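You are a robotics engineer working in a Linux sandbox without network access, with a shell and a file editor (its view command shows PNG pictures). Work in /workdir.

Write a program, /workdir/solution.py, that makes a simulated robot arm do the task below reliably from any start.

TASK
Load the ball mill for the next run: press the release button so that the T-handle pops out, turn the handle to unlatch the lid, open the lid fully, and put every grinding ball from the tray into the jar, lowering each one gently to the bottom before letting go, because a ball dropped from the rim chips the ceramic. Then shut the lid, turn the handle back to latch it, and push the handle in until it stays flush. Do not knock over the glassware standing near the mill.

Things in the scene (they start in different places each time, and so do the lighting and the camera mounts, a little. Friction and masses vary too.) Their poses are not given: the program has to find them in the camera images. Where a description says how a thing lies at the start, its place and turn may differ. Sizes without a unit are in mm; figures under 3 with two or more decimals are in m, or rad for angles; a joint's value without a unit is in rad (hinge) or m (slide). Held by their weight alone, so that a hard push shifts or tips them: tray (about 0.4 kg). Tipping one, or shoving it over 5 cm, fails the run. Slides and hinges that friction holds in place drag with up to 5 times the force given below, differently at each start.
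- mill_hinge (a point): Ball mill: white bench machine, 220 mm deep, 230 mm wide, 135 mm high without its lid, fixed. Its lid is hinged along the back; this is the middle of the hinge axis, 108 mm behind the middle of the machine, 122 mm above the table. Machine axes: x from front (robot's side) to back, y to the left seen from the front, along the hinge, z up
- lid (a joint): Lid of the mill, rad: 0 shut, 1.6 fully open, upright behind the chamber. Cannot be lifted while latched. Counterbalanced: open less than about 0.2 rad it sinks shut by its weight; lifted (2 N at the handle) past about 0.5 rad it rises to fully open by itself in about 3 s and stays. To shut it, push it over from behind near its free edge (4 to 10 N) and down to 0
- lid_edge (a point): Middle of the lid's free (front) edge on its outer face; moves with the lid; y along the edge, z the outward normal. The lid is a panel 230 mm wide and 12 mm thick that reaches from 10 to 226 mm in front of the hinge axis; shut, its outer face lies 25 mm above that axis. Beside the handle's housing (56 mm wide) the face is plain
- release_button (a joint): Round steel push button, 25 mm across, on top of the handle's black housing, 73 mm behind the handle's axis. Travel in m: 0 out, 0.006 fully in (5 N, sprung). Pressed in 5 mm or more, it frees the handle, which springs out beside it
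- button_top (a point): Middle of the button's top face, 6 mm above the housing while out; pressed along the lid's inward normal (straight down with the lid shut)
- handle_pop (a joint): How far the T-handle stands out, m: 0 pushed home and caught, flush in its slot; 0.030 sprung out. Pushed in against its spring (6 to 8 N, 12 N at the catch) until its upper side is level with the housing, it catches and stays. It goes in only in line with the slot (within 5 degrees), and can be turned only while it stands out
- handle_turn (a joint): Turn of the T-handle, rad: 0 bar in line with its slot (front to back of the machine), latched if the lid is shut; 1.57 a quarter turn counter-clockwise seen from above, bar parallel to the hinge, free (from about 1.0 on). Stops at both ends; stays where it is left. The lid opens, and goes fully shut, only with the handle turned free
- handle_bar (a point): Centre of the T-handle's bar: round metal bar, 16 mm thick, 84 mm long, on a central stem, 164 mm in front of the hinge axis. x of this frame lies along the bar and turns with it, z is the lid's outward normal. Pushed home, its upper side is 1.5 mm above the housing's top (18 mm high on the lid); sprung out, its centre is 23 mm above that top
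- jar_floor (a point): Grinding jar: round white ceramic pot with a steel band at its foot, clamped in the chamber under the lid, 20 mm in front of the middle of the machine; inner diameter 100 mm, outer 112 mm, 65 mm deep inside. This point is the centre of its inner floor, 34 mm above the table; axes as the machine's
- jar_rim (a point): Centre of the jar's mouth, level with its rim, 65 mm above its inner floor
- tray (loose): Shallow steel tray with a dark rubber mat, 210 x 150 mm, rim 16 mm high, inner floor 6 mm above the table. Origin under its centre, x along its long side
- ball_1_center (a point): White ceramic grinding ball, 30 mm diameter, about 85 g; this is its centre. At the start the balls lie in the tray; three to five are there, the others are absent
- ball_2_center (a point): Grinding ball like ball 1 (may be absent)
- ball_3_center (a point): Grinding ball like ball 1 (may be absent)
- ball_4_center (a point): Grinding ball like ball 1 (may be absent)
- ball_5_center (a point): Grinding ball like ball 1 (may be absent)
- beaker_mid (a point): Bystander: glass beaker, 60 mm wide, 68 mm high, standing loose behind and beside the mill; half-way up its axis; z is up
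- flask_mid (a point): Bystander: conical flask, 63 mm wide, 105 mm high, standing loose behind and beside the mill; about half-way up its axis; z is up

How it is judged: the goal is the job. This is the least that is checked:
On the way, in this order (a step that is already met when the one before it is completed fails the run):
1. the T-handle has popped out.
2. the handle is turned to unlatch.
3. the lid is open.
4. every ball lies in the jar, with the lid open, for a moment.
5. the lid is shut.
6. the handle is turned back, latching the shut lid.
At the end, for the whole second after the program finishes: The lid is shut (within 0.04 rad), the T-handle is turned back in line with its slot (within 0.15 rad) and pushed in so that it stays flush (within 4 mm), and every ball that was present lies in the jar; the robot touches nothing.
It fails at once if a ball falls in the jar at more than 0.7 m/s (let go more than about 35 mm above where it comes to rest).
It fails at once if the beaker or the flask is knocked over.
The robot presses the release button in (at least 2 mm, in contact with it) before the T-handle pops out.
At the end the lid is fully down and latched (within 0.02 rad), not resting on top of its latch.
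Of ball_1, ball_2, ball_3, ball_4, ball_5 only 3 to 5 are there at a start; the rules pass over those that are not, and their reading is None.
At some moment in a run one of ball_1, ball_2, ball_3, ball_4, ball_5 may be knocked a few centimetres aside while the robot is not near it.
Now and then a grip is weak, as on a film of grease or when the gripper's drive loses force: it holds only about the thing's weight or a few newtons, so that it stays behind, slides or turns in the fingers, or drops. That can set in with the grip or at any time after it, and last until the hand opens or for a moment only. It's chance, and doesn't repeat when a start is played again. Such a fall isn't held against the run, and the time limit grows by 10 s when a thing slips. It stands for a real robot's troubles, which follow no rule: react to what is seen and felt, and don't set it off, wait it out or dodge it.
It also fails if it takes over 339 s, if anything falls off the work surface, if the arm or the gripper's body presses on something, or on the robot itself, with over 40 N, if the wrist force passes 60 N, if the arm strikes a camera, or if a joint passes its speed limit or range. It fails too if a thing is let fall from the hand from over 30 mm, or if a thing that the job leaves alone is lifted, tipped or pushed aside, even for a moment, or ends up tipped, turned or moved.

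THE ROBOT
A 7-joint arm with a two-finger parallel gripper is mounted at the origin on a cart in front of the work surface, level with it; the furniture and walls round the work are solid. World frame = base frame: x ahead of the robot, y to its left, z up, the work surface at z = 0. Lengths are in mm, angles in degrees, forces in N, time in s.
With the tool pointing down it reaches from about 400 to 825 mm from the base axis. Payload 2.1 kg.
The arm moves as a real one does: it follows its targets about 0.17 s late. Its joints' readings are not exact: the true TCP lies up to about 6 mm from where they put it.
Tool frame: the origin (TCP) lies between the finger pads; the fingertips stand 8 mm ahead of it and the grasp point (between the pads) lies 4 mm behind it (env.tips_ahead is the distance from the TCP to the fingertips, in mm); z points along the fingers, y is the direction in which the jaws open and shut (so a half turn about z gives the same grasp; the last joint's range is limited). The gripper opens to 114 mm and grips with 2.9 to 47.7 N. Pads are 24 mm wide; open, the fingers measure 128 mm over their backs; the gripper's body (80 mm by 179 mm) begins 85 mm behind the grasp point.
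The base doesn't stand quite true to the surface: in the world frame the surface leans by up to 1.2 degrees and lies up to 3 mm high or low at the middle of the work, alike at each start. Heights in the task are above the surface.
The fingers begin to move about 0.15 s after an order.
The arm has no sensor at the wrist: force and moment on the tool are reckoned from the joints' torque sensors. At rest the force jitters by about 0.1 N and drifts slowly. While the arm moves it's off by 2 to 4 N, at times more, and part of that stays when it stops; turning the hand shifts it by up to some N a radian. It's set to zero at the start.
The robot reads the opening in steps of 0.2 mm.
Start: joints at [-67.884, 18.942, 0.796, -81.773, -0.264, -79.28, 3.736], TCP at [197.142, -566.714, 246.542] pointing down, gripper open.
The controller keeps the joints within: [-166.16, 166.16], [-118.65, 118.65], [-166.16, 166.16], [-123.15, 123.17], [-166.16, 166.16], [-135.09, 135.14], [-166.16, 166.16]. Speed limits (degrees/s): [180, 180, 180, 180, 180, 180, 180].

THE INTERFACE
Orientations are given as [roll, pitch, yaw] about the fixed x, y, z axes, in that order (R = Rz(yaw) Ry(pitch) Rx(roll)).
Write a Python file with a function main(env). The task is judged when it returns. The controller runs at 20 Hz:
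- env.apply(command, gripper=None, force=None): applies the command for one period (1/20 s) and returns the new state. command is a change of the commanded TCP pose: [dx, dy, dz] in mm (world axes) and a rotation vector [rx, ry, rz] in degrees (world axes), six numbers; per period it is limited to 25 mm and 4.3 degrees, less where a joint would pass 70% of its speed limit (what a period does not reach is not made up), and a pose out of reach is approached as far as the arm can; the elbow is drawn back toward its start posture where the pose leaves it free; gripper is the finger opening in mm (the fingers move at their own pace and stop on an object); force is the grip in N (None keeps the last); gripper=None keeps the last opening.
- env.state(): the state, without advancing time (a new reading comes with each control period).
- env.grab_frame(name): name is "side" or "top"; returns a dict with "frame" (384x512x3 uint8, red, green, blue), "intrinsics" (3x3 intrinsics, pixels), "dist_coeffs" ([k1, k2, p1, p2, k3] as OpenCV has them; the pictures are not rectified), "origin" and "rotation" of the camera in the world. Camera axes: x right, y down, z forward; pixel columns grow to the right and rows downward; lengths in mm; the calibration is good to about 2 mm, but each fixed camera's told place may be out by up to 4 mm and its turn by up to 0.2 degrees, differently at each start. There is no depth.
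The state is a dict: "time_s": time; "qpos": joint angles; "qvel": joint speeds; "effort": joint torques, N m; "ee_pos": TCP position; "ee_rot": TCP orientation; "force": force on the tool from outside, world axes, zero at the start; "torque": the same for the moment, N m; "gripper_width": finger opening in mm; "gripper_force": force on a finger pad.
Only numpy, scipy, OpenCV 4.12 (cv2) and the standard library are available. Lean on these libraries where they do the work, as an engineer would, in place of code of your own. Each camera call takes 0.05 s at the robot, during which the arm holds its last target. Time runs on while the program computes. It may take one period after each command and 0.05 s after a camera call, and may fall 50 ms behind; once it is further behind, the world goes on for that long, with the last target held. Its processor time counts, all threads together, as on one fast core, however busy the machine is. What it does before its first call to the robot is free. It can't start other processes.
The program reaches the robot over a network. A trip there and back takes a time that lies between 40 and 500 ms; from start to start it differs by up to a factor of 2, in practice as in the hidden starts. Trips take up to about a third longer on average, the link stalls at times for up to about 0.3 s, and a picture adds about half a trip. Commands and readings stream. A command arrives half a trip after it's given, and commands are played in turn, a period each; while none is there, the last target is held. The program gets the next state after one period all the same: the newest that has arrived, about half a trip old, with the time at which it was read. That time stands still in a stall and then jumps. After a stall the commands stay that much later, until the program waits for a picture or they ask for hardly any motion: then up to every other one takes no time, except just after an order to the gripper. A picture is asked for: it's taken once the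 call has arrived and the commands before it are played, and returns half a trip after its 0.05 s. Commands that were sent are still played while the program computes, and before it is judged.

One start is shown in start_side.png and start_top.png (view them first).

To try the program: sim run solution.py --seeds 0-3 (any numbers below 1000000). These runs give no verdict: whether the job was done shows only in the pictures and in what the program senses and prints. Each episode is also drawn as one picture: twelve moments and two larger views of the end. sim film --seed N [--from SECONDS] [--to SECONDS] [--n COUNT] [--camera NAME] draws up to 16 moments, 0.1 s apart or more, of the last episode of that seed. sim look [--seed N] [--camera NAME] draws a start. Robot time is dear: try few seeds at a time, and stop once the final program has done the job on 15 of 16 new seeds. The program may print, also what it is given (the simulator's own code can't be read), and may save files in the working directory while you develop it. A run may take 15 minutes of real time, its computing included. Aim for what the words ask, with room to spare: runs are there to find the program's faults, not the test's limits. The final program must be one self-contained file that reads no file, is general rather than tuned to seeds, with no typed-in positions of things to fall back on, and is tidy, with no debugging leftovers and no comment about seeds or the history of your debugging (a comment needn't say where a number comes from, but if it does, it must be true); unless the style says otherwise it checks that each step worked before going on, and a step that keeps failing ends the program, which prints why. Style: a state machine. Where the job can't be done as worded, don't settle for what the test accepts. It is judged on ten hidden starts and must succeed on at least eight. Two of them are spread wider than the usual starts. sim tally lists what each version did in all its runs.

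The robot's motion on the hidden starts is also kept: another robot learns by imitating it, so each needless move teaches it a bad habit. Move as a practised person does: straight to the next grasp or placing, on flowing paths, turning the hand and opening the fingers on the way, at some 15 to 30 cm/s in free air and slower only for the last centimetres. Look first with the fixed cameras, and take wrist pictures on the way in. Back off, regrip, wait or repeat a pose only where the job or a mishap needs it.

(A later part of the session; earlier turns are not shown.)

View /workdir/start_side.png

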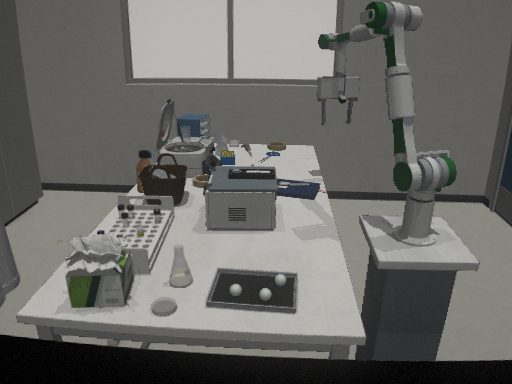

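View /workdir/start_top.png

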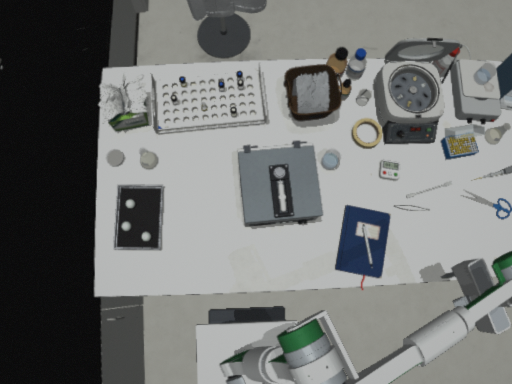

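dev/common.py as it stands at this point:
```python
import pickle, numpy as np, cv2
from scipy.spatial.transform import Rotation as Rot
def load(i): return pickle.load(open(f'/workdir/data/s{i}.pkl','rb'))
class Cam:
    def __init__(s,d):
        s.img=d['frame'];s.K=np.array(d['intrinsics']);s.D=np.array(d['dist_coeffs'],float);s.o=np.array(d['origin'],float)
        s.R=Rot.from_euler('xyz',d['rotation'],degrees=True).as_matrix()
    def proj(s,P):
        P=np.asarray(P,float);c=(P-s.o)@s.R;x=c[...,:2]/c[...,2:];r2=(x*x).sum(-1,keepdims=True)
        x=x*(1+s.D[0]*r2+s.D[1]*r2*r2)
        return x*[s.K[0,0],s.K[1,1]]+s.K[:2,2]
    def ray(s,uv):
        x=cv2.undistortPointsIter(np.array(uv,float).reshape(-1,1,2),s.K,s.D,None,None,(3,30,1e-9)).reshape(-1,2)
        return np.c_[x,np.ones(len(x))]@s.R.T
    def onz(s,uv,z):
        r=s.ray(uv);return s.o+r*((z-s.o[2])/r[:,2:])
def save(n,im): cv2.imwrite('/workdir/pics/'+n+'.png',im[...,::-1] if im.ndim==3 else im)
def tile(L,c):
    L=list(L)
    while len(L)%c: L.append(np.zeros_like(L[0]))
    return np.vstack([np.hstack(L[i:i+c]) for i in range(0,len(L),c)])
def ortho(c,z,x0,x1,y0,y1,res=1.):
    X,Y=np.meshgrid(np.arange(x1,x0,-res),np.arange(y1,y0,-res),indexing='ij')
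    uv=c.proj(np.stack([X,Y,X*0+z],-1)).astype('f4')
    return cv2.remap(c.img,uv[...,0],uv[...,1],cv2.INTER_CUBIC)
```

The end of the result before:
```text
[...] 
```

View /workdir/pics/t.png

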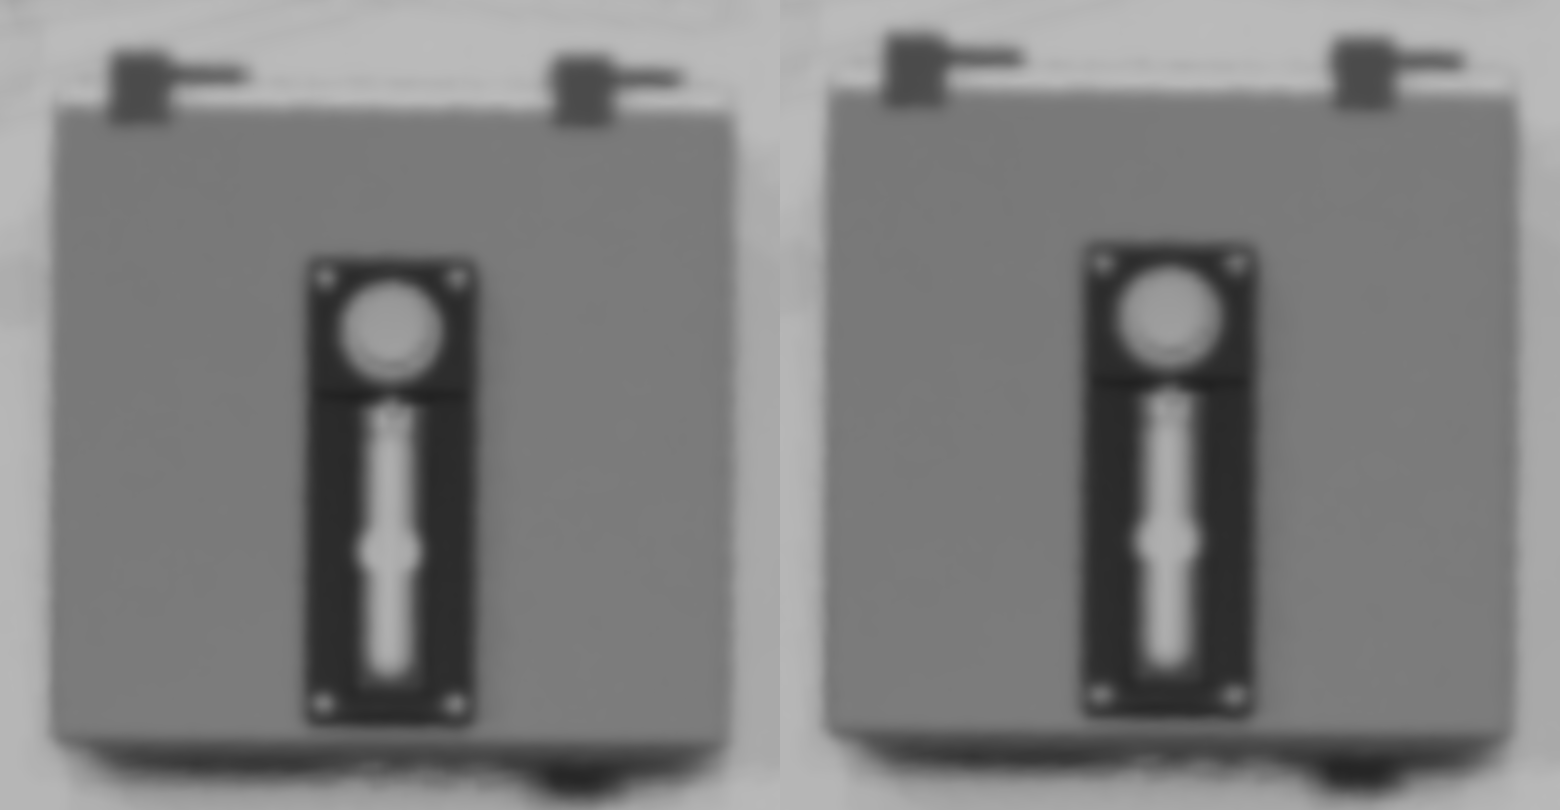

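```bash
cd /workdir/dev; cat > ex1.py <<'E'
import pickle, numpy as np
from scipy.spatial.transform import Rotation as Rot
LOG=[];PIC=[]
class A:
    def __init__(s,env):
        s.e=env;s.s=env.state();s.p=s.s['ee_pos'].copy();s.R=Rot.from_euler('xyz',s.s['ee_rot'],degrees=True)
    def step(s,p,R,g=None,f=None):
        s.s=s.e.apply(np.r_[p-s.p,(R*s.R.inv()).as_rotvec(degrees=True)],gripper=g,force=f);s.p=np.array(p,float);s.R=R
        LOG.append(dict(s.s,cp=s.p.copy(),cr=R.as_euler('xyz',degrees=True),g=g))
    def go(s,p,yaw,v=200,g=None,f=None,tilt=0,stop=None,lin=False):
        R=Rot.from_euler('z',yaw,degrees=True)*Rot.from_euler('y',tilt,degrees=True)*Rot.from_euler('x',180,degrees=True)
        p0,R0=s.p.copy(),s.R;rv=(R*R0.inv()).as_rotvec()
        n=int(max(np.linalg.norm(p-p0)/v,np.degrees(np.linalg.norm(rv))/45,.3)*20)+1
        for i in range(1,n+1):
            u=i/n if lin else (1-np.cos(np.pi*i/n))/2
            s.step(p0+(p-p0)*u,Rot.from_rotvec(rv*u)*R0,g,f)
            if stop and stop(s.s): return
    def wait(s,t,g=None,f=None):
        for i in range(int(t*20)): s.step(s.p,s.R,g,f)
    def pic(s):
        PIC.append(dict(top=s.e.grab_frame('top'),side=s.e.grab_frame('side'),s=s.e.state(),n=len(LOG)))
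def main(env):
    a=A(env);H=np.array([672.3,84.1,122]);yaw=3.0
    Rm=Rot.from_euler('z',yaw,degrees=True);W=lambda x,y,z:H+Rm.apply([x,y,z])
    a.go(np.array([540,-150,280.]),0)
    a.go(np.array([500,300,280.]),45)
    a.go(np.array([430,620,280.]),90,g=40);a.wait(.6);a.pic()
    a.go(np.array([430,620,280.]),0,g=0);a.wait(.6);a.pic()
    a.go(np.array([600,300,330.]),0,tilt=-20)
    a.go(W(-91,0,65),yaw);a.wait(.8);a.pic()
    f0=a.s['force'].copy();print('press',len(LOG))
    a.go(W(-91,0,30),yaw,v=5,lin=True,stop=lambda s:s['force'][2]-f0[2]>12)
    a.wait(1)
    a.go(W(-91,0,100),yaw);a.wait(.5,g=45,f=8);a.pic()
    a.go(W(-164,0,100),yaw);a.go(W(-164,0,64),yaw);a.wait(1);print('grip',len(LOG))
    a.wait(1.5,g=0,f=8);a.wait(1,g=0,f=20);a.pic()
    a.wait(1,g=45)
    pickle.dump((LOG,PIC),open('/workdir/data/ex1.pkl','wb'))
E
cd ..; sim run dev/ex1.py --seeds 3; cd dev; python3 -c "
from common import *
L,P=pickle.load(open('../data/ex1.pkl','rb'))
np.set_printoptions(precision=1,suppress=True,linewidth=200)
for i,l in enumerate(L):
  if i%10==0 or i>P[2]['n'] and i%2==0: print(i,round(l['time_s'],2),l['cp'],l['ee_pos']-l['cp'],l['force'],l['torque'].round(2),round(l['gripper_width'],1),round(l['gripper_force'],1),l['g'],l['qpos'] if i%10==0 else '')
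save('s',tile([cv2.resize(p['side']['frame'],None,fx=1.5,fy=1.5,interpolation=cv2.INTER_CUBIC) for p in P]+[cv2.resize(P[3]['top']['frame'],None,fx=1.5,fy=1.5)],2))
"
```

View /workdir/pics/s.png

```text
seed 3: ran (28.86 s)
  peaks (forces smoothed over 0.04 s; joint_speed as a share of its limit): {'wrist_N': 20.49, 'joint_speed': 0.39}
  printed:
    press 277
    grip 421
seed 3 drawn, picture: /workdir/pics/film_13_3.png
1 run
0 0.0 [ 198.7 -564.3  244.6] [-0.3 -0.4 -0. ] [0. 0. 0.] [-0. -0. -0.] 113.6 0.0 None [-67.9  18.9   1.  -82.   -0.3 -79.3   3.8]
10 0.48 [ 232.2 -523.6  248. ] [-29.5 -34.6  -0.7] [-0.5 -1.9 -0.6] [-0.1  0.  -0. ] 113.6 0.0 None [-67.3  18.2   1.1 -82.7  -0.4 -79.2   3.3]
20 0.97 [ 310.8 -428.2  256.2] [-56.1 -69.4  -3.5] [-1.1 -0.9 -1.3] [-0.   0.1 -0.1] 113.6 0.0 None [-62.   13.5   3.5 -88.   -0.8 -78.5   0.6]
30 1.48 [ 408.6 -309.5  266.4] [-65.4 -81.9  -4.4] [-2.  -1.6 -2.2] [-0.   0.2 -0.1] 113.6 0.0 None [-52.1   7.9   8.4 -93.5  -1.1 -78.5  -2.7]
40 1.96 [ 493.4 -206.5  275.2] [-58.7 -68.5  -4.9] [-1.  -2.  -2.5] [-0.1  0.2 -0.1] 113.6 0.0 None [-40.8   6.4  14.1 -94.2  -1.6 -79.6  -5.2]
50 2.48 [ 537.4 -153.1  279.7] [-26.7 -29.3  -0.2] [-2.5 -1.3 -1.8] [-0.   0.2 -0.1] 113.6 0.0 None [-31.    9.   17.8 -90.1  -2.8 -81.1  -7.4]
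60 2.98 [ 537.8 -124.8  280. ] [  0.2 -27.4   1.8] [-2.1 -1.4 -1.5] [-0.1  0.2 -0.1] 113.6 0.0 None [-26.   11.1  16.9 -87.3  -3.3 -81.9  -8.8]
70 3.48 [528.  -14.6 280. ] [  5.9 -82.1   2.1] [-1.4 -1.3 -0.9] [-0.1  0.1 -0.1] 113.6 0.0 None [-19.9   9.2  15.9 -89.5  -2.6 -81.4  -9.2]
80 3.98 [514.6 135.7 280. ] [   8.7 -103.7    2.5] [-2.7 -1.3 -1.1] [-0.1  0.2 -0. ] 113.6 0.0 None [ -9.    6.6  18.7 -92.4  -2.2 -81.   -8.4]
90 4.48 [503.7 258.8 280. ] [  2.8 -72.6   2.2] [-2.4 -1.3 -0.2] [-0.1  0.2 -0. ] 113.6 0.0 None [  4.2   8.   23.1 -91.   -3.2 -81.3  -6.3]
100 4.97 [499.8 300.7 280. ] [ -2.9 -18.2   2.4] [-3.8 -1.3 -2.4] [-0.1  0.3  0. ] 113.6 0.0 40 [ 13.6  11.9  24.2 -86.5  -4.9 -82.3  -5.5]
110 5.47 [482.5 380.  280. ] [ 13.5 -70.    1.9] [-3.  -2.  -1.4] [-0.1  0.2  0. ] 88.9 0.0 40 [ 18.7  14.   21.5 -83.9  -5.1 -83.   -6.7]
120 5.98 [450.5 526.5 280. ] [ 20.7 -99.6   2.1] [-2.9 -2.  -0.1] [-0.1  0.2  0. ] 40.2 0.0 40 [ 28.5  20.2  24.  -76.   -8.1 -85.4 -11.4]
130 6.47 [430.6 617.1 280. ] [  9.2 -49.6   1.9] [-3.4 -3.4 -1.3] [-0.2  0.2  0.1] 40.0 0.0 40 [ 39.7  30.9  27.3 -60.9 -13.6 -90.6 -19.6]
140 6.98 [430. 620. 280.] [-2.  -1.6  2. ] [-3.7 -3.2 -1.4] [-0.2  0.2  0.1] 40.0 0.0 None [ 45.5  36.2  25.9 -52.1 -15.  -94.1 -24.3]
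150 8.05 [430. 620. 280.] [-1.2 -2.2  2. ] [-3.3 -3.6 -1.3] [-0.3  0.2  0.1] 39.8 0.0 0 [ 47.4  36.5  22.  -51.2 -12.9 -94.  -25.3]
160 8.55 [430. 620. 280.] [-1.3 -2.1  1.9] [-3.4 -2.6 -2. ] [-0.2  0.3  0.1] 0.4 0.0 0 [ 49.8  36.8  17.5 -50.3 -10.4 -93.9 -13.9]
170 9.03 [430. 620. 280.] [-3.9  0.   1.8] [-2.9 -1.2 -1.5] [-0.1  0.2  0. ] 0.4 0.0 0 [ 53.1  37.5  11.2 -49.   -6.7 -93.8  14.1]
180 9.55 [430. 620. 280.] [-3.8  0.5  1.7] [-2.2 -1.  -0.6] [-0.1  0.2 -0. ] 0.4 0.0 0 [ 55.9  38.3   5.5 -47.8  -3.4 -93.8  45.8]
190 10.04 [430. 620. 280.] [-3.3 -0.2  1.7] [-2.2  0.4 -0.7] [0.  0.2 0. ] 0.4 0.0 None [ 56.7  38.6   3.7 -47.4  -2.4 -93.9  59. ]
200 11.08 [434.9 610.9 281.4] [-6.   7.2 -0. ] [-2.5  0.2 -1.3] [ 0.   0.2 -0. ] 0.4 0.0 None [ 56.3  38.6   4.2 -47.5  -2.9 -94.   59.5]
210 11.62 [483.3 519.7 295.7] [-43.2  75.8 -10.2] [-2.3  0.4 -1.3] [ 0.1  0.2 -0. ] 0.4 0.0 None [ 55.3  36.    3.5 -51.4  -3.5 -91.8  58. ]
220 12.12 [553.3 388.  316.3] [-57.6 100.1 -13.4] [-2.2  0.6 -1.2] [0.1 0.3 0. ] 0.4 0.0 None [ 51.3  26.7  -1.  -64.8  -5.9 -83.7  50.8]
230 12.62 [597.3 305.2 329.2] [-33.7  55.   -6.4] [-2.1 -0.3 -2.7] [ 0.   0.4 -0. ] 0.4 0.0 None [ 45.2  18.5  -5.8 -75.6  -8.8 -74.   41.3]
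240 13.12 [597.1 265.4 307.6] [ 0.2 34.2 23.9] [-3.1 -0.1 -1.1] [ 0.   0.4 -0. ] 0.4 0.0 None [ 41.3  15.6  -7.6 -79.3  -9.8 -68.8  36.6]
250 13.62 [587.  146.  230.2] [ 6.6 93.6 63. ] [-1.8  0.9 -0.7] [0.1 0.3 0.1] 0.4 0.0 None [ 35.1  15.1  -7.8 -83.3  -5.1 -68.6  28.4]
260 14.12 [581.4  79.3 187. ] [ 3.6 41.5 33.3] [-2.9  0.6 -1.5] [0.1 0.3 0. ] 0.4 0.0 None [ 22.7  18.   -8.7 -87.4   1.6 -70.4  11.8]
270 14.61 [581.4  79.3 187. ] [-1.  -1.6  3.2] [-3.4  0.7 -0.9] [0.1 0.3 0. ] 0.4 0.0 None [ 17.4  20.2  -7.9 -88.1   2.8 -71.5   6.2]
278 15.64 [581.4  79.3 186.5] [-1.3 -2.1  2.4] [-2.1 -0.4 -1.4] [-0.   0.2 -0. ] 0.4 0.0 None 
280 15.75 [581.4  79.3 186. ] [-1.3 -2.1  3. ] [-1.7 -0.6 -1.4] [-0.   0.2 -0. ] 0.4 0.0 None [ 16.   20.   -6.2 -88.4   2.2 -71.5   6.6]
282 15.85 [581.4  79.3 185.5] [-1.4 -2.1  3.3] [-1.8 -0.6 -1.2] [-0.   0.2 -0. ] 0.4 0.0 None 
284 15.95 [581.4  79.3 185. ] [-1.6 -2.1  3.5] [-1.8 -0.8 -0.6] [-0.   0.1 -0. ] 0.4 0.0 None 
286 16.03 [581.4  79.3 184.5] [-1.5 -2.1  3.6] [-2.  -0.9 -1.1] [-0.   0.2 -0.1] 0.4 0.0 None 
288 16.14 [581.4  79.3 184. ] [-1.4 -2.1  3.6] [-2.5 -1.2 -0.9] [-0.1  0.2 -0.1] 0.4 0.0 None 
290 16.26 [581.4  79.3 183.5] [-1.4 -2.1  3.5] [-2.4 -0.8 -0.1] [-0.   0.2 -0.1] 0.4 0.0 None [ 15.4  19.9  -5.4 -88.6   1.9 -71.3   6.8]
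292 16.35 [581.4  79.3 183. ] [-1.4 -2.1  3.6] [-2.1 -0.9 -0.4] [-0.   0.1 -0.1] 0.4 0.0 None 
294 16.43 [581.4  79.3 182.5] [-1.3 -2.1  3.6] [-2.6 -0.9 -0.1] [-0.1  0.2 -0.1] 0.4 0.0 None 
296 16.55 [581.4  79.3 182. ] [-1.3 -2.1  3.6] [-2.7 -0.9 -0.6] [-0.   0.2 -0.1] 0.4 0.0 None 
298 16.65 [581.4  79.3 181.5] [-1.3 -2.1  3.6] [-3.  -0.6 -0.6] [-0.   0.2 -0.1] 0.4 0.0 None 
300 16.75 [581.4  79.3 181. ] [-1.3 -2.1  3.6] [-3.2 -1.  -0.8] [-0.   0.2 -0.1] 0.4 0.0 None [ 14.8  19.9  -4.6 -89.    1.6 -71.    7.1]
302 16.84 [581.4  79.3 180.5] [-1.3 -2.1  3.7] [-3.2 -0.7 -1. ] [-0.   0.2 -0. ] 0.4 0.0 None 
304 16.96 [581.4  79.3 180. ] [-1.3 -2.1  3.6] [-3.4 -0.2 -0.4] [ 0.   0.2 -0. ] 0.4 0.0 None 
306 17.05 [581.4  79.3 179.6] [-1.3 -2.1  3.6] [-3.2  0.  -0.6] [ 0.   0.2 -0. ] 0.4 0.0 None 
308 17.16 [581.4  79.3 179.1] [-1.3 -2.1  3.6] [-2.5 -0.  -0.1] [ 0.   0.2 -0. ] 0.4 0.0 None 
310 17.26 [581.4  79.3 178.6] [-1.3 -2.1  3.6] [-2.3  0.2 -0.2] [ 0.   0.1 -0. ] 0.4 0.0 None [ 14.3  19.9  -3.9 -89.3   1.3 -70.7   7.3]
312 17.36 [581.4  79.3 178.1] [-1.3 -2.1  3.6] [-2.6  0.3  0.2] [0.  0.1 0. ] 0.4 0.0 None 
314 17.44 [581.4  79.3 177.6] [-1.3 -2.1  3.7] [-2.9  0.6  1.2] [0.1 0.2 0. ] 0.4 0.5 None 
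316 17.55 [581.4  79.3 177.1] [-1.3 -2.1  4.1] [-3.2  0.5  1.7] [0.1 0.3 0. ] 0.4 0.9 None 
318 17.66 [581.4  79.3 176.6] [-1.3 -2.1  4.4] [-3.5  0.3  3.3] [0.1 0.4 0. ] 0.4 1.6 None 
320 17.76 [581.4  79.3 176.1] [-1.3 -2.1  4.7] [-3.6  0.8  4.9] [0.1 0.5 0. ] 0.4 2.4 None [ 13.8  19.8  -3.3 -89.5   1.1 -70.4   7.4]
322 17.84 [581.4  79.3 175.6] [-1.3 -2.1  5. ] [-4.   0.8  6.1] [0.1 0.6 0. ] 0.4 3.0 None 
324 17.94 [581.4  79.3 175.1] [-1.3 -2.1  5.1] [-4.   0.7  5.9] [0.1 0.6 0. ] 0.4 2.7 None 
326 18.04 [581.4  79.3 174.6] [-1.3 -2.1  4.1] [-2.9 -0.6  0.1] [-0.   0.2 -0. ] 0.4 0.3 None 
328 18.15 [581.4  79.3 174.1] [-1.1 -2.   4.4] [-2.1 -0.5  3.8] [ 0.   0.2 -0. ] 0.4 1.5 None 
330 18.24 [581.4  79.3 173.6] [-1.1 -2.   4.8] [-2.3 -1.1  3.6] [-0.   0.2 -0.1] 0.4 1.6 None [ 13.5  19.8  -2.9 -89.8   0.9 -70.1   7.6]
332 18.34 [581.4  79.3 173.1] [-1.1 -2.   4.9] [-1.8 -1.   3.6] [-0.   0.2 -0.1] 0.4 1.7 None 
334 18.46 [581.4  79.3 172.6] [-1.1 -2.   4.8] [-1.9 -1.3  3.3] [-0.   0.3 -0.1] 0.4 1.8 None 
336 18.55 [581.4  79.3 172.1] [-1.1 -2.   4.9] [-1.8 -1.3  3.3] [-0.   0.3 -0.1] 0.4 1.9 None 
338 18.66 [581.4  79.3 171.6] [-1.1 -2.   4.8] [-2.  -0.7  3.6] [ 0.   0.3 -0. ] 0.4 2.1 None 
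340 18.75 [581.4  79.3 171.1] [-1.1 -2.   4.6] [-2.4 -0.5  3.8] [ 0.   0.3 -0. ] 0.4 2.2 None [ 13.2  19.8  -2.5 -90.1   0.8 -69.8   7.7]
342 18.86 [581.4  79.3 170.6] [-1.1 -2.   4.5] [-2.4  0.2  5.4] [ 0.1  0.4 -0. ] 0.4 3.1 None 
344 18.96 [581.4  79.3 170.1] [-1.1 -2.   5. ] [-3.1  0.1  7.4] [ 0.1  0.5 -0. ] 0.4 4.0 None 
346 19.05 [581.4  79.3 169.6] [-1.1 -2.   5.4] [-3.7  0.   9. ] [ 0.1  0.7 -0. ] 0.4 4.8 None 
348 19.16 [581.4  79.3 169.1] [-1.1 -2.   5.9] [-4.4 -0.  10.8] [ 0.1  0.8 -0. ] 0.4 5.8 None 
350 19.24 [581.4  79.3 169.1] [-1.1 -2.   5.8] [-4.9  0.  12.8] [ 0.1  0.9 -0. ] 0.4 6.6 None [ 12.9  19.8  -2.2 -90.2   0.7 -69.7   7.8]
352 19.34 [581.4  79.3 169.1] [-1.1 -2.   5.8] [-5.4 -0.1 14.7] [ 0.1  1.1 -0. ] 0.4 7.5 None 
354 19.43 [581.4  79.3 169.1] [-1.1 -2.   5.7] [-6.  -0.2 16. ] [ 0.1  1.2 -0. ] 0.4 8.1 None 
356 19.56 [581.4  79.3 169.1] [-1.1 -2.   5.7] [-6.3 -0.1 16.8] [ 0.1  1.2 -0. ] 0.4 8.6 None 
358 19.64 [581.4  79.3 169.1] [-1.1 -2.   5.7] [-6.6 -0.3 17.4] [ 0.1  1.3 -0. ] 0.4 8.8 None 
360 19.75 [581.4  79.3 169.1] [-1.1 -2.   5.7] [-6.7 -0.  17.9] [ 0.1  1.3 -0. ] 0.4 9.1 None [ 12.7  19.8  -1.9 -90.2   0.6 -69.8   7.8]
362 19.85 [581.4  79.3 169.1] [-1.1 -2.   5.7] [-6.9 -0.3 18.3] [ 0.1  1.4 -0. ] 0.4 9.3 None 
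364 19.95 [581.4  79.3 169.1] [-1.1 -2.   5.7] [-7.   0.1 18.9] [ 0.1  1.4 -0. ] 0.4 9.5 None 
366 20.04 [581.4  79.3 169.1] [-1.1 -2.   5.7] [-7.3 -0.1 19.3] [ 0.1  1.5 -0. ] 0.4 9.8 None 
368 20.16 [581.4  79.3 169.1] [-1.1 -2.   5.6] [-7.4 -0.  19.2] [ 0.1  1.5 -0. ] 0.4 9.7 None 
370 20.24 [581.4  79.3 179.1] [-1.1 -2.  -4.3] [-7.5  0.2 19.1] [ 0.1  1.5 -0. ] 0.4 9.7 None [ 12.6  19.8  -1.7 -90.2   0.5 -69.8   7.9]
372 20.36 [581.4  79.3 201.4] [ -1.1  -2.  -26.7] [-7.4  0.  19.1] [ 0.1  1.5 -0. ] 0.4 9.7 None 
374 20.46 [581.4  79.3 219.4] [ -1.1  -2.  -44.5] [-4.9  0.1 12.7] [ 0.1  1.  -0. ] 0.4 6.8 None 
376 20.55 [581.4  79.3 222. ] [ -1.1  -2.  -44.4] [-1.4 -0.5  1.1] [ 0.   0.1 -0. ] 0.4 1.6 45 
378 20.66 [581.4  79.3 222. ] [ -2.3  -2.2 -29.3] [-2.6 -0.3 -1.8] [ 0.   0.2 -0. ] 0.4 0.0 45 
380 20.74 [581.4  79.3 222. ] [ -2.2  -2.4 -16.3] [-3.  -0.8 -1.1] [-0.   0.2 -0. ] 0.4 0.0 45 [ 12.2  18.7  -1.3 -87.6   0.3 -73.9   8. ]
382 20.86 [581.4  79.3 222. ] [-1.3 -2.2 -5.7] [-2.1 -0.7 -1.9] [ 0.   0.2 -0. ] 2.0 0.0 45 
384 20.95 [581.4  79.3 222. ] [-1.2 -2.1 -2.2] [-1.5 -0.  -1.7] [ 0.   0.2 -0. ] 11.8 0.0 45 
386 21.61 [578.7  79.2 222. ] [ 1.5 -1.9  1.9] [-2.2 -0.9 -1.6] [-0.   0.2 -0.1] 45.1 0.0 None 
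388 21.71 [558.9  78.2 222. ] [21.2 -0.9  2. ] [-1.9 -0.8 -1.6] [-0.   0.2 -0.1] 45.1 0.0 None 
390 21.79 [531.   76.7 222. ] [49.1  0.6  2. ] [-1.9 -0.6 -1.4] [-0.   0.2 -0. ] 45.1 0.0 None [ 12.   17.9  -1.  -86.2   0.2 -75.7   8.1]
392 21.92 [511.3  75.7 222. ] [64.4  0.8  3.6] [-0.8 -0.1 -1.1] [ 0.   0.1 -0. ] 45.1 0.0 None 
394 22.01 [508.5  75.5 220.2] [51.9 -1.3  5.4] [-0.9 -0.4 -1.3] [ 0.   0.1 -0. ] 45.1 0.0 None 
396 22.11 [508.5  75.5 208. ] [29.3 -1.8 18.4] [-1.4 -1.5 -2. ] [-0.1  0.2 -0.1] 45.1 0.0 None 
398 22.21 [508.5  75.5 192.8] [ 9.8 -1.2 34.1] [-2.2  0.1 -0.2] [ 0.   0.2 -0. ] 45.1 0.0 None 
400 22.32 [508.5  75.5 186. ] [ 2.8 -2.1 36.7] [-2.1  0.5  0.1] [0.1 0.2 0. ] 45.1 0.0 None [ 14.2  10.   -2.1 -96.3   0.3 -73.4   9.1]
402 22.41 [508.5  75.5 186. ] [ 0.3 -2.2 27.2] [-3.1  0.2  0.1] [ 0.   0.2 -0. ] 45.1 0.0 None 
404 22.5 [508.5  75.5 186. ] [-0.8 -2.3 15.9] [-1.9 -1.3 -0.7] [-0.1  0.1 -0.1] 45.1 0.0 None 
406 22.62 [508.5  75.5 186. ] [-1.5 -2.3  6.6] [-2.1 -1.  -1. ] [-0.   0.2 -0.1] 45.1 0.0 None 
408 22.71 [508.5  75.5 186. ] [-1.4 -2.2  4. ] [-2.3 -0.2 -0.1] [ 0.   0.1 -0. ] 45.1 0.0 None 
410 22.82 [508.5  75.5 186. ] [-1.3 -2.1  2.9] [-2.1  0.2 -0.4] [0.  0.1 0. ] 45.1 0.0 None [ 14.6  11.   -2.5 -99.7   0.4 -69.    9.1]
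412 22.91 [508.5  75.5 186. ] [-1.2 -2.1  2.5] [-1.7  0.2 -0.4] [ 0.   0.1 -0. ] 45.1 0.0 None 
414 23.02 [508.5  75.5 186. ] [-1.2 -2.   2.3] [-1.2 -0.2 -0.4] [ 0.   0.1 -0. ] 45.1 0.0 None 
416 23.11 [508.5  75.5 186. ] [-1.3 -2.   2.1] [-1.4 -0.1 -0.2] [ 0.   0.1 -0. ] 45.1 0.0 None 
418 23.21 [508.5  75.5 186. ] [-1.3 -2.1  2.1] [-1.3  0.1 -0.2] [ 0.   0.1 -0. ] 45.1 0.0 None 
420 23.31 [508.5  75.5 186. ] [-1.3 -2.1  2. ] [-1.2  0.2 -0.3] [0.  0.1 0. ] 45.1 0.0 None [ 14.7  11.   -2.6 -99.8   0.4 -69.    9.1]
422 23.42 [508.5  75.5 186. ] [-1.3 -2.1  2. ] [-1.2  0.  -0.3] [ 0.   0.1 -0. ] 45.1 0.0 0 
424 23.52 [508.5  75.5 186. ] [-1.3 -2.1  2. ] [-1.1  0.1 -0.5] [0.  0.1 0. ] 45.1 0.0 0 
426 23.62 [508.5  75.5 186. ] [-1.3 -2.1  2. ] [-1.1  0.1 -0.5] [ 0.   0.1 -0. ] 45.1 0.0 0 
428 23.72 [508.5  75.5 186. ] [-1.4 -2.1  2. ] [-1.2  0.3 -0.5] [ 0.   0.1 -0. ] 37.7 0.0 0 
430 23.79 [508.5  75.5 186. ] [-1.4 -2.1  1.9] [-1.4  0.2 -0.4] [0.  0.1 0. ] 28.2 0.0 0 [ 14.8  11.1  -2.7 -99.8   0.5 -69.    9.1]
432 23.91 [508.5  75.5 186. ] [-1.4 -1.6  1.9] [-2.3  1.1 -0.4] [ 0.   0.1 -0. ] 16.1 7.9 0 
434 24.02 [508.5  75.5 186. ] [-1.4 -1.7  1.9] [-1.8  0.5 -0.1] [ 0.1  0.2 -0.1] 15.9 8.0 0 
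436 24.11 [508.5  75.5 186. ] [-1.4 -1.7  1.9] [-1.8  0.6 -0.2] [ 0.1  0.1 -0.1] 16.1 8.0 0 
438 24.22 [508.5  75.5 186. ] [-1.4 -1.7  1.9] [-2.4  0.7 -0.4] [ 0.2  0.2 -0.1] 16.1 8.0 0 
440 24.31 [508.5  75.5 186. ] [-1.4 -1.7  1.9] [-2.3  0.9 -0.4] [ 0.2  0.2 -0.1] 16.1 8.0 0 [ 14.8  11.1  -2.8 -99.8   0.5 -68.9   9.2]
442 24.42 [508.5  75.5 186. ] [-1.4 -1.7  1.9] [-2.3  1.3  0.3] [ 0.2  0.2 -0.1] 16.1 8.0 0 
444 24.51 [508.5  75.5 186. ] [-1.4 -1.7  1.9] [-2.2  1.2  0.8] [ 0.2  0.2 -0.1] 16.1 8.0 0 
446 24.62 [508.5  75.5 186. ] [-1.4 -1.7  1.9] [-2.2  1.5  0.9] [ 0.3  0.2 -0.1] 16.1 8.0 0 
448 24.71 [508.5  75.5 186. ] [-1.4 -1.7  1.9] [-2.4  1.5  0.9] [ 0.3  0.2 -0.2] 16.1 8.0 0 
450 24.81 [508.5  75.5 186. ] [-1.4 -1.7  1.9] [-2.5  1.6  0.9] [ 0.3  0.2 -0.2] 16.1 8.0 0 [ 14.9  11.1  -2.8 -99.8   0.5 -68.9   9.1]
452 24.89 [508.5  75.5 186. ] [-1.4 -1.7  1.9] [-2.5  1.7  0.8] [ 0.3  0.2 -0.2] 16.1 8.0 0 
454 25.01 [508.5  75.5 186. ] [-1.4 -1.7  1.9] [-2.5  1.7  1.8] [ 0.4  0.2 -0.3] 15.9 20.0 0 
456 25.12 [508.5  75.5 186. ] [-1.4 -1.7  1.8] [-2.7  2.4  1.5] [ 0.4  0.2 -0.2] 15.9 20.0 0 
458 25.21 [508.5  75.5 186. ] [-1.4 -1.8  1.8] [-2.6  2.3  1.9] [ 0.4  0.2 -0.2] 15.9 20.0 0 
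460 25.31 [508.5  75.5 186. ] [-1.4 -1.8  1.8] [-2.7  2.6  1.9] [ 0.5  0.2 -0.3] 15.9 20.0 0 [ 14.9  11.1  -2.9 -99.7   0.5 -68.9   9.1]
462 25.42 [508.5  75.5 186. ] [-1.4 -1.8  1.8] [-2.6  2.7  2. ] [ 0.5  0.2 -0.3] 15.9 20.0 0 
464 25.52 [508.5  75.5 186. ] [-1.4 -1.8  1.8] [-2.6  2.8  2.2] [ 0.5  0.2 -0.3] 15.9 20.0 0 
466 25.62 [508.5  75.5 186. ] [-1.4 -1.8  1.8] [-2.6  2.9  2.1] [ 0.5  0.2 -0.3] 15.9 20.0 0 
468 25.71 [508.5  75.5 186. ] [-1.4 -1.8  1.8] [-2.8  2.8  2.4] [ 0.5  0.2 -0.3] 15.9 20.0 0 
470 25.81 [508.5  75.5 186. ] [-1.4 -1.8  1.8] [-2.7  3.2  2.5] [ 0.6  0.2 -0.3] 15.9 20.0 0 [ 15.   11.1  -2.9 -99.7   0.5 -68.9   9.1]
472 26.49 [508.5  75.5 186. ] [-1.4 -1.8  1.8] [-2.8  3.6  1.7] [ 0.7  0.3 -0.3] 15.9 20.0 45 
474 26.57 [508.5  75.5 186. ] [-1.4 -1.8  1.9] [-2.9  3.6  1.4] [ 0.7  0.3 -0.3] 15.9 20.0 45 
476 26.68 [508.5  75.5 186. ] [-1.4 -1.8  1.9] [-2.8  3.7  1.5] [ 0.7  0.3 -0.3] 15.9 20.0 45 
478 26.8 [508.5  75.5 186. ] [-1.1 -5.1  1.9] [-2.5 -0.5 -1. ] [-0.   0.2 -0. ] 25.3 0.0 45 
480 26.9 [508.5  75.5 186. ] [-0.8 -6.8  1.9] [-2.1 -0.4 -0.8] [-0.   0.1 -0. ] 38.1 0.0 45 [ 14.8  11.1  -3.1 -99.7   0.2 -69.    8.7]
482 27.0 [508.5  75.5 186. ] [-1.1 -6.   1.9] [-1.7 -0.3 -1. ] [ 0.   0.1 -0. ] 44.3 0.0 45 
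484 27.1 [508.5  75.5 186. ] [-1.3 -4.5  1.8] [-2.  -0.6 -1. ] [-0.   0.1 -0. ] 44.9 0.0 45 
486 27.2 [508.5  75.5 186. ] [-1.4 -3.6  1.8] [-1.8 -1.6 -1.5] [-0.1  0.1 -0.1] 45.1 0.0 45 
488 27.28 [508.5  75.5 186. ] [-1.5 -3.3  1.8] [-2.1 -1.7 -1.5] [-0.1  0.2 -0.1] 45.1 0.0 45 
490 27.39 [508.5  75.5 186. ] [-1.5 -2.8  1.7] [-2.2 -1.4 -1.6] [-0.1  0.2 -0.1] 45.1 0.0 45 [ 15.   11.1  -3.  -99.7   0.5 -69.    9. ]
```

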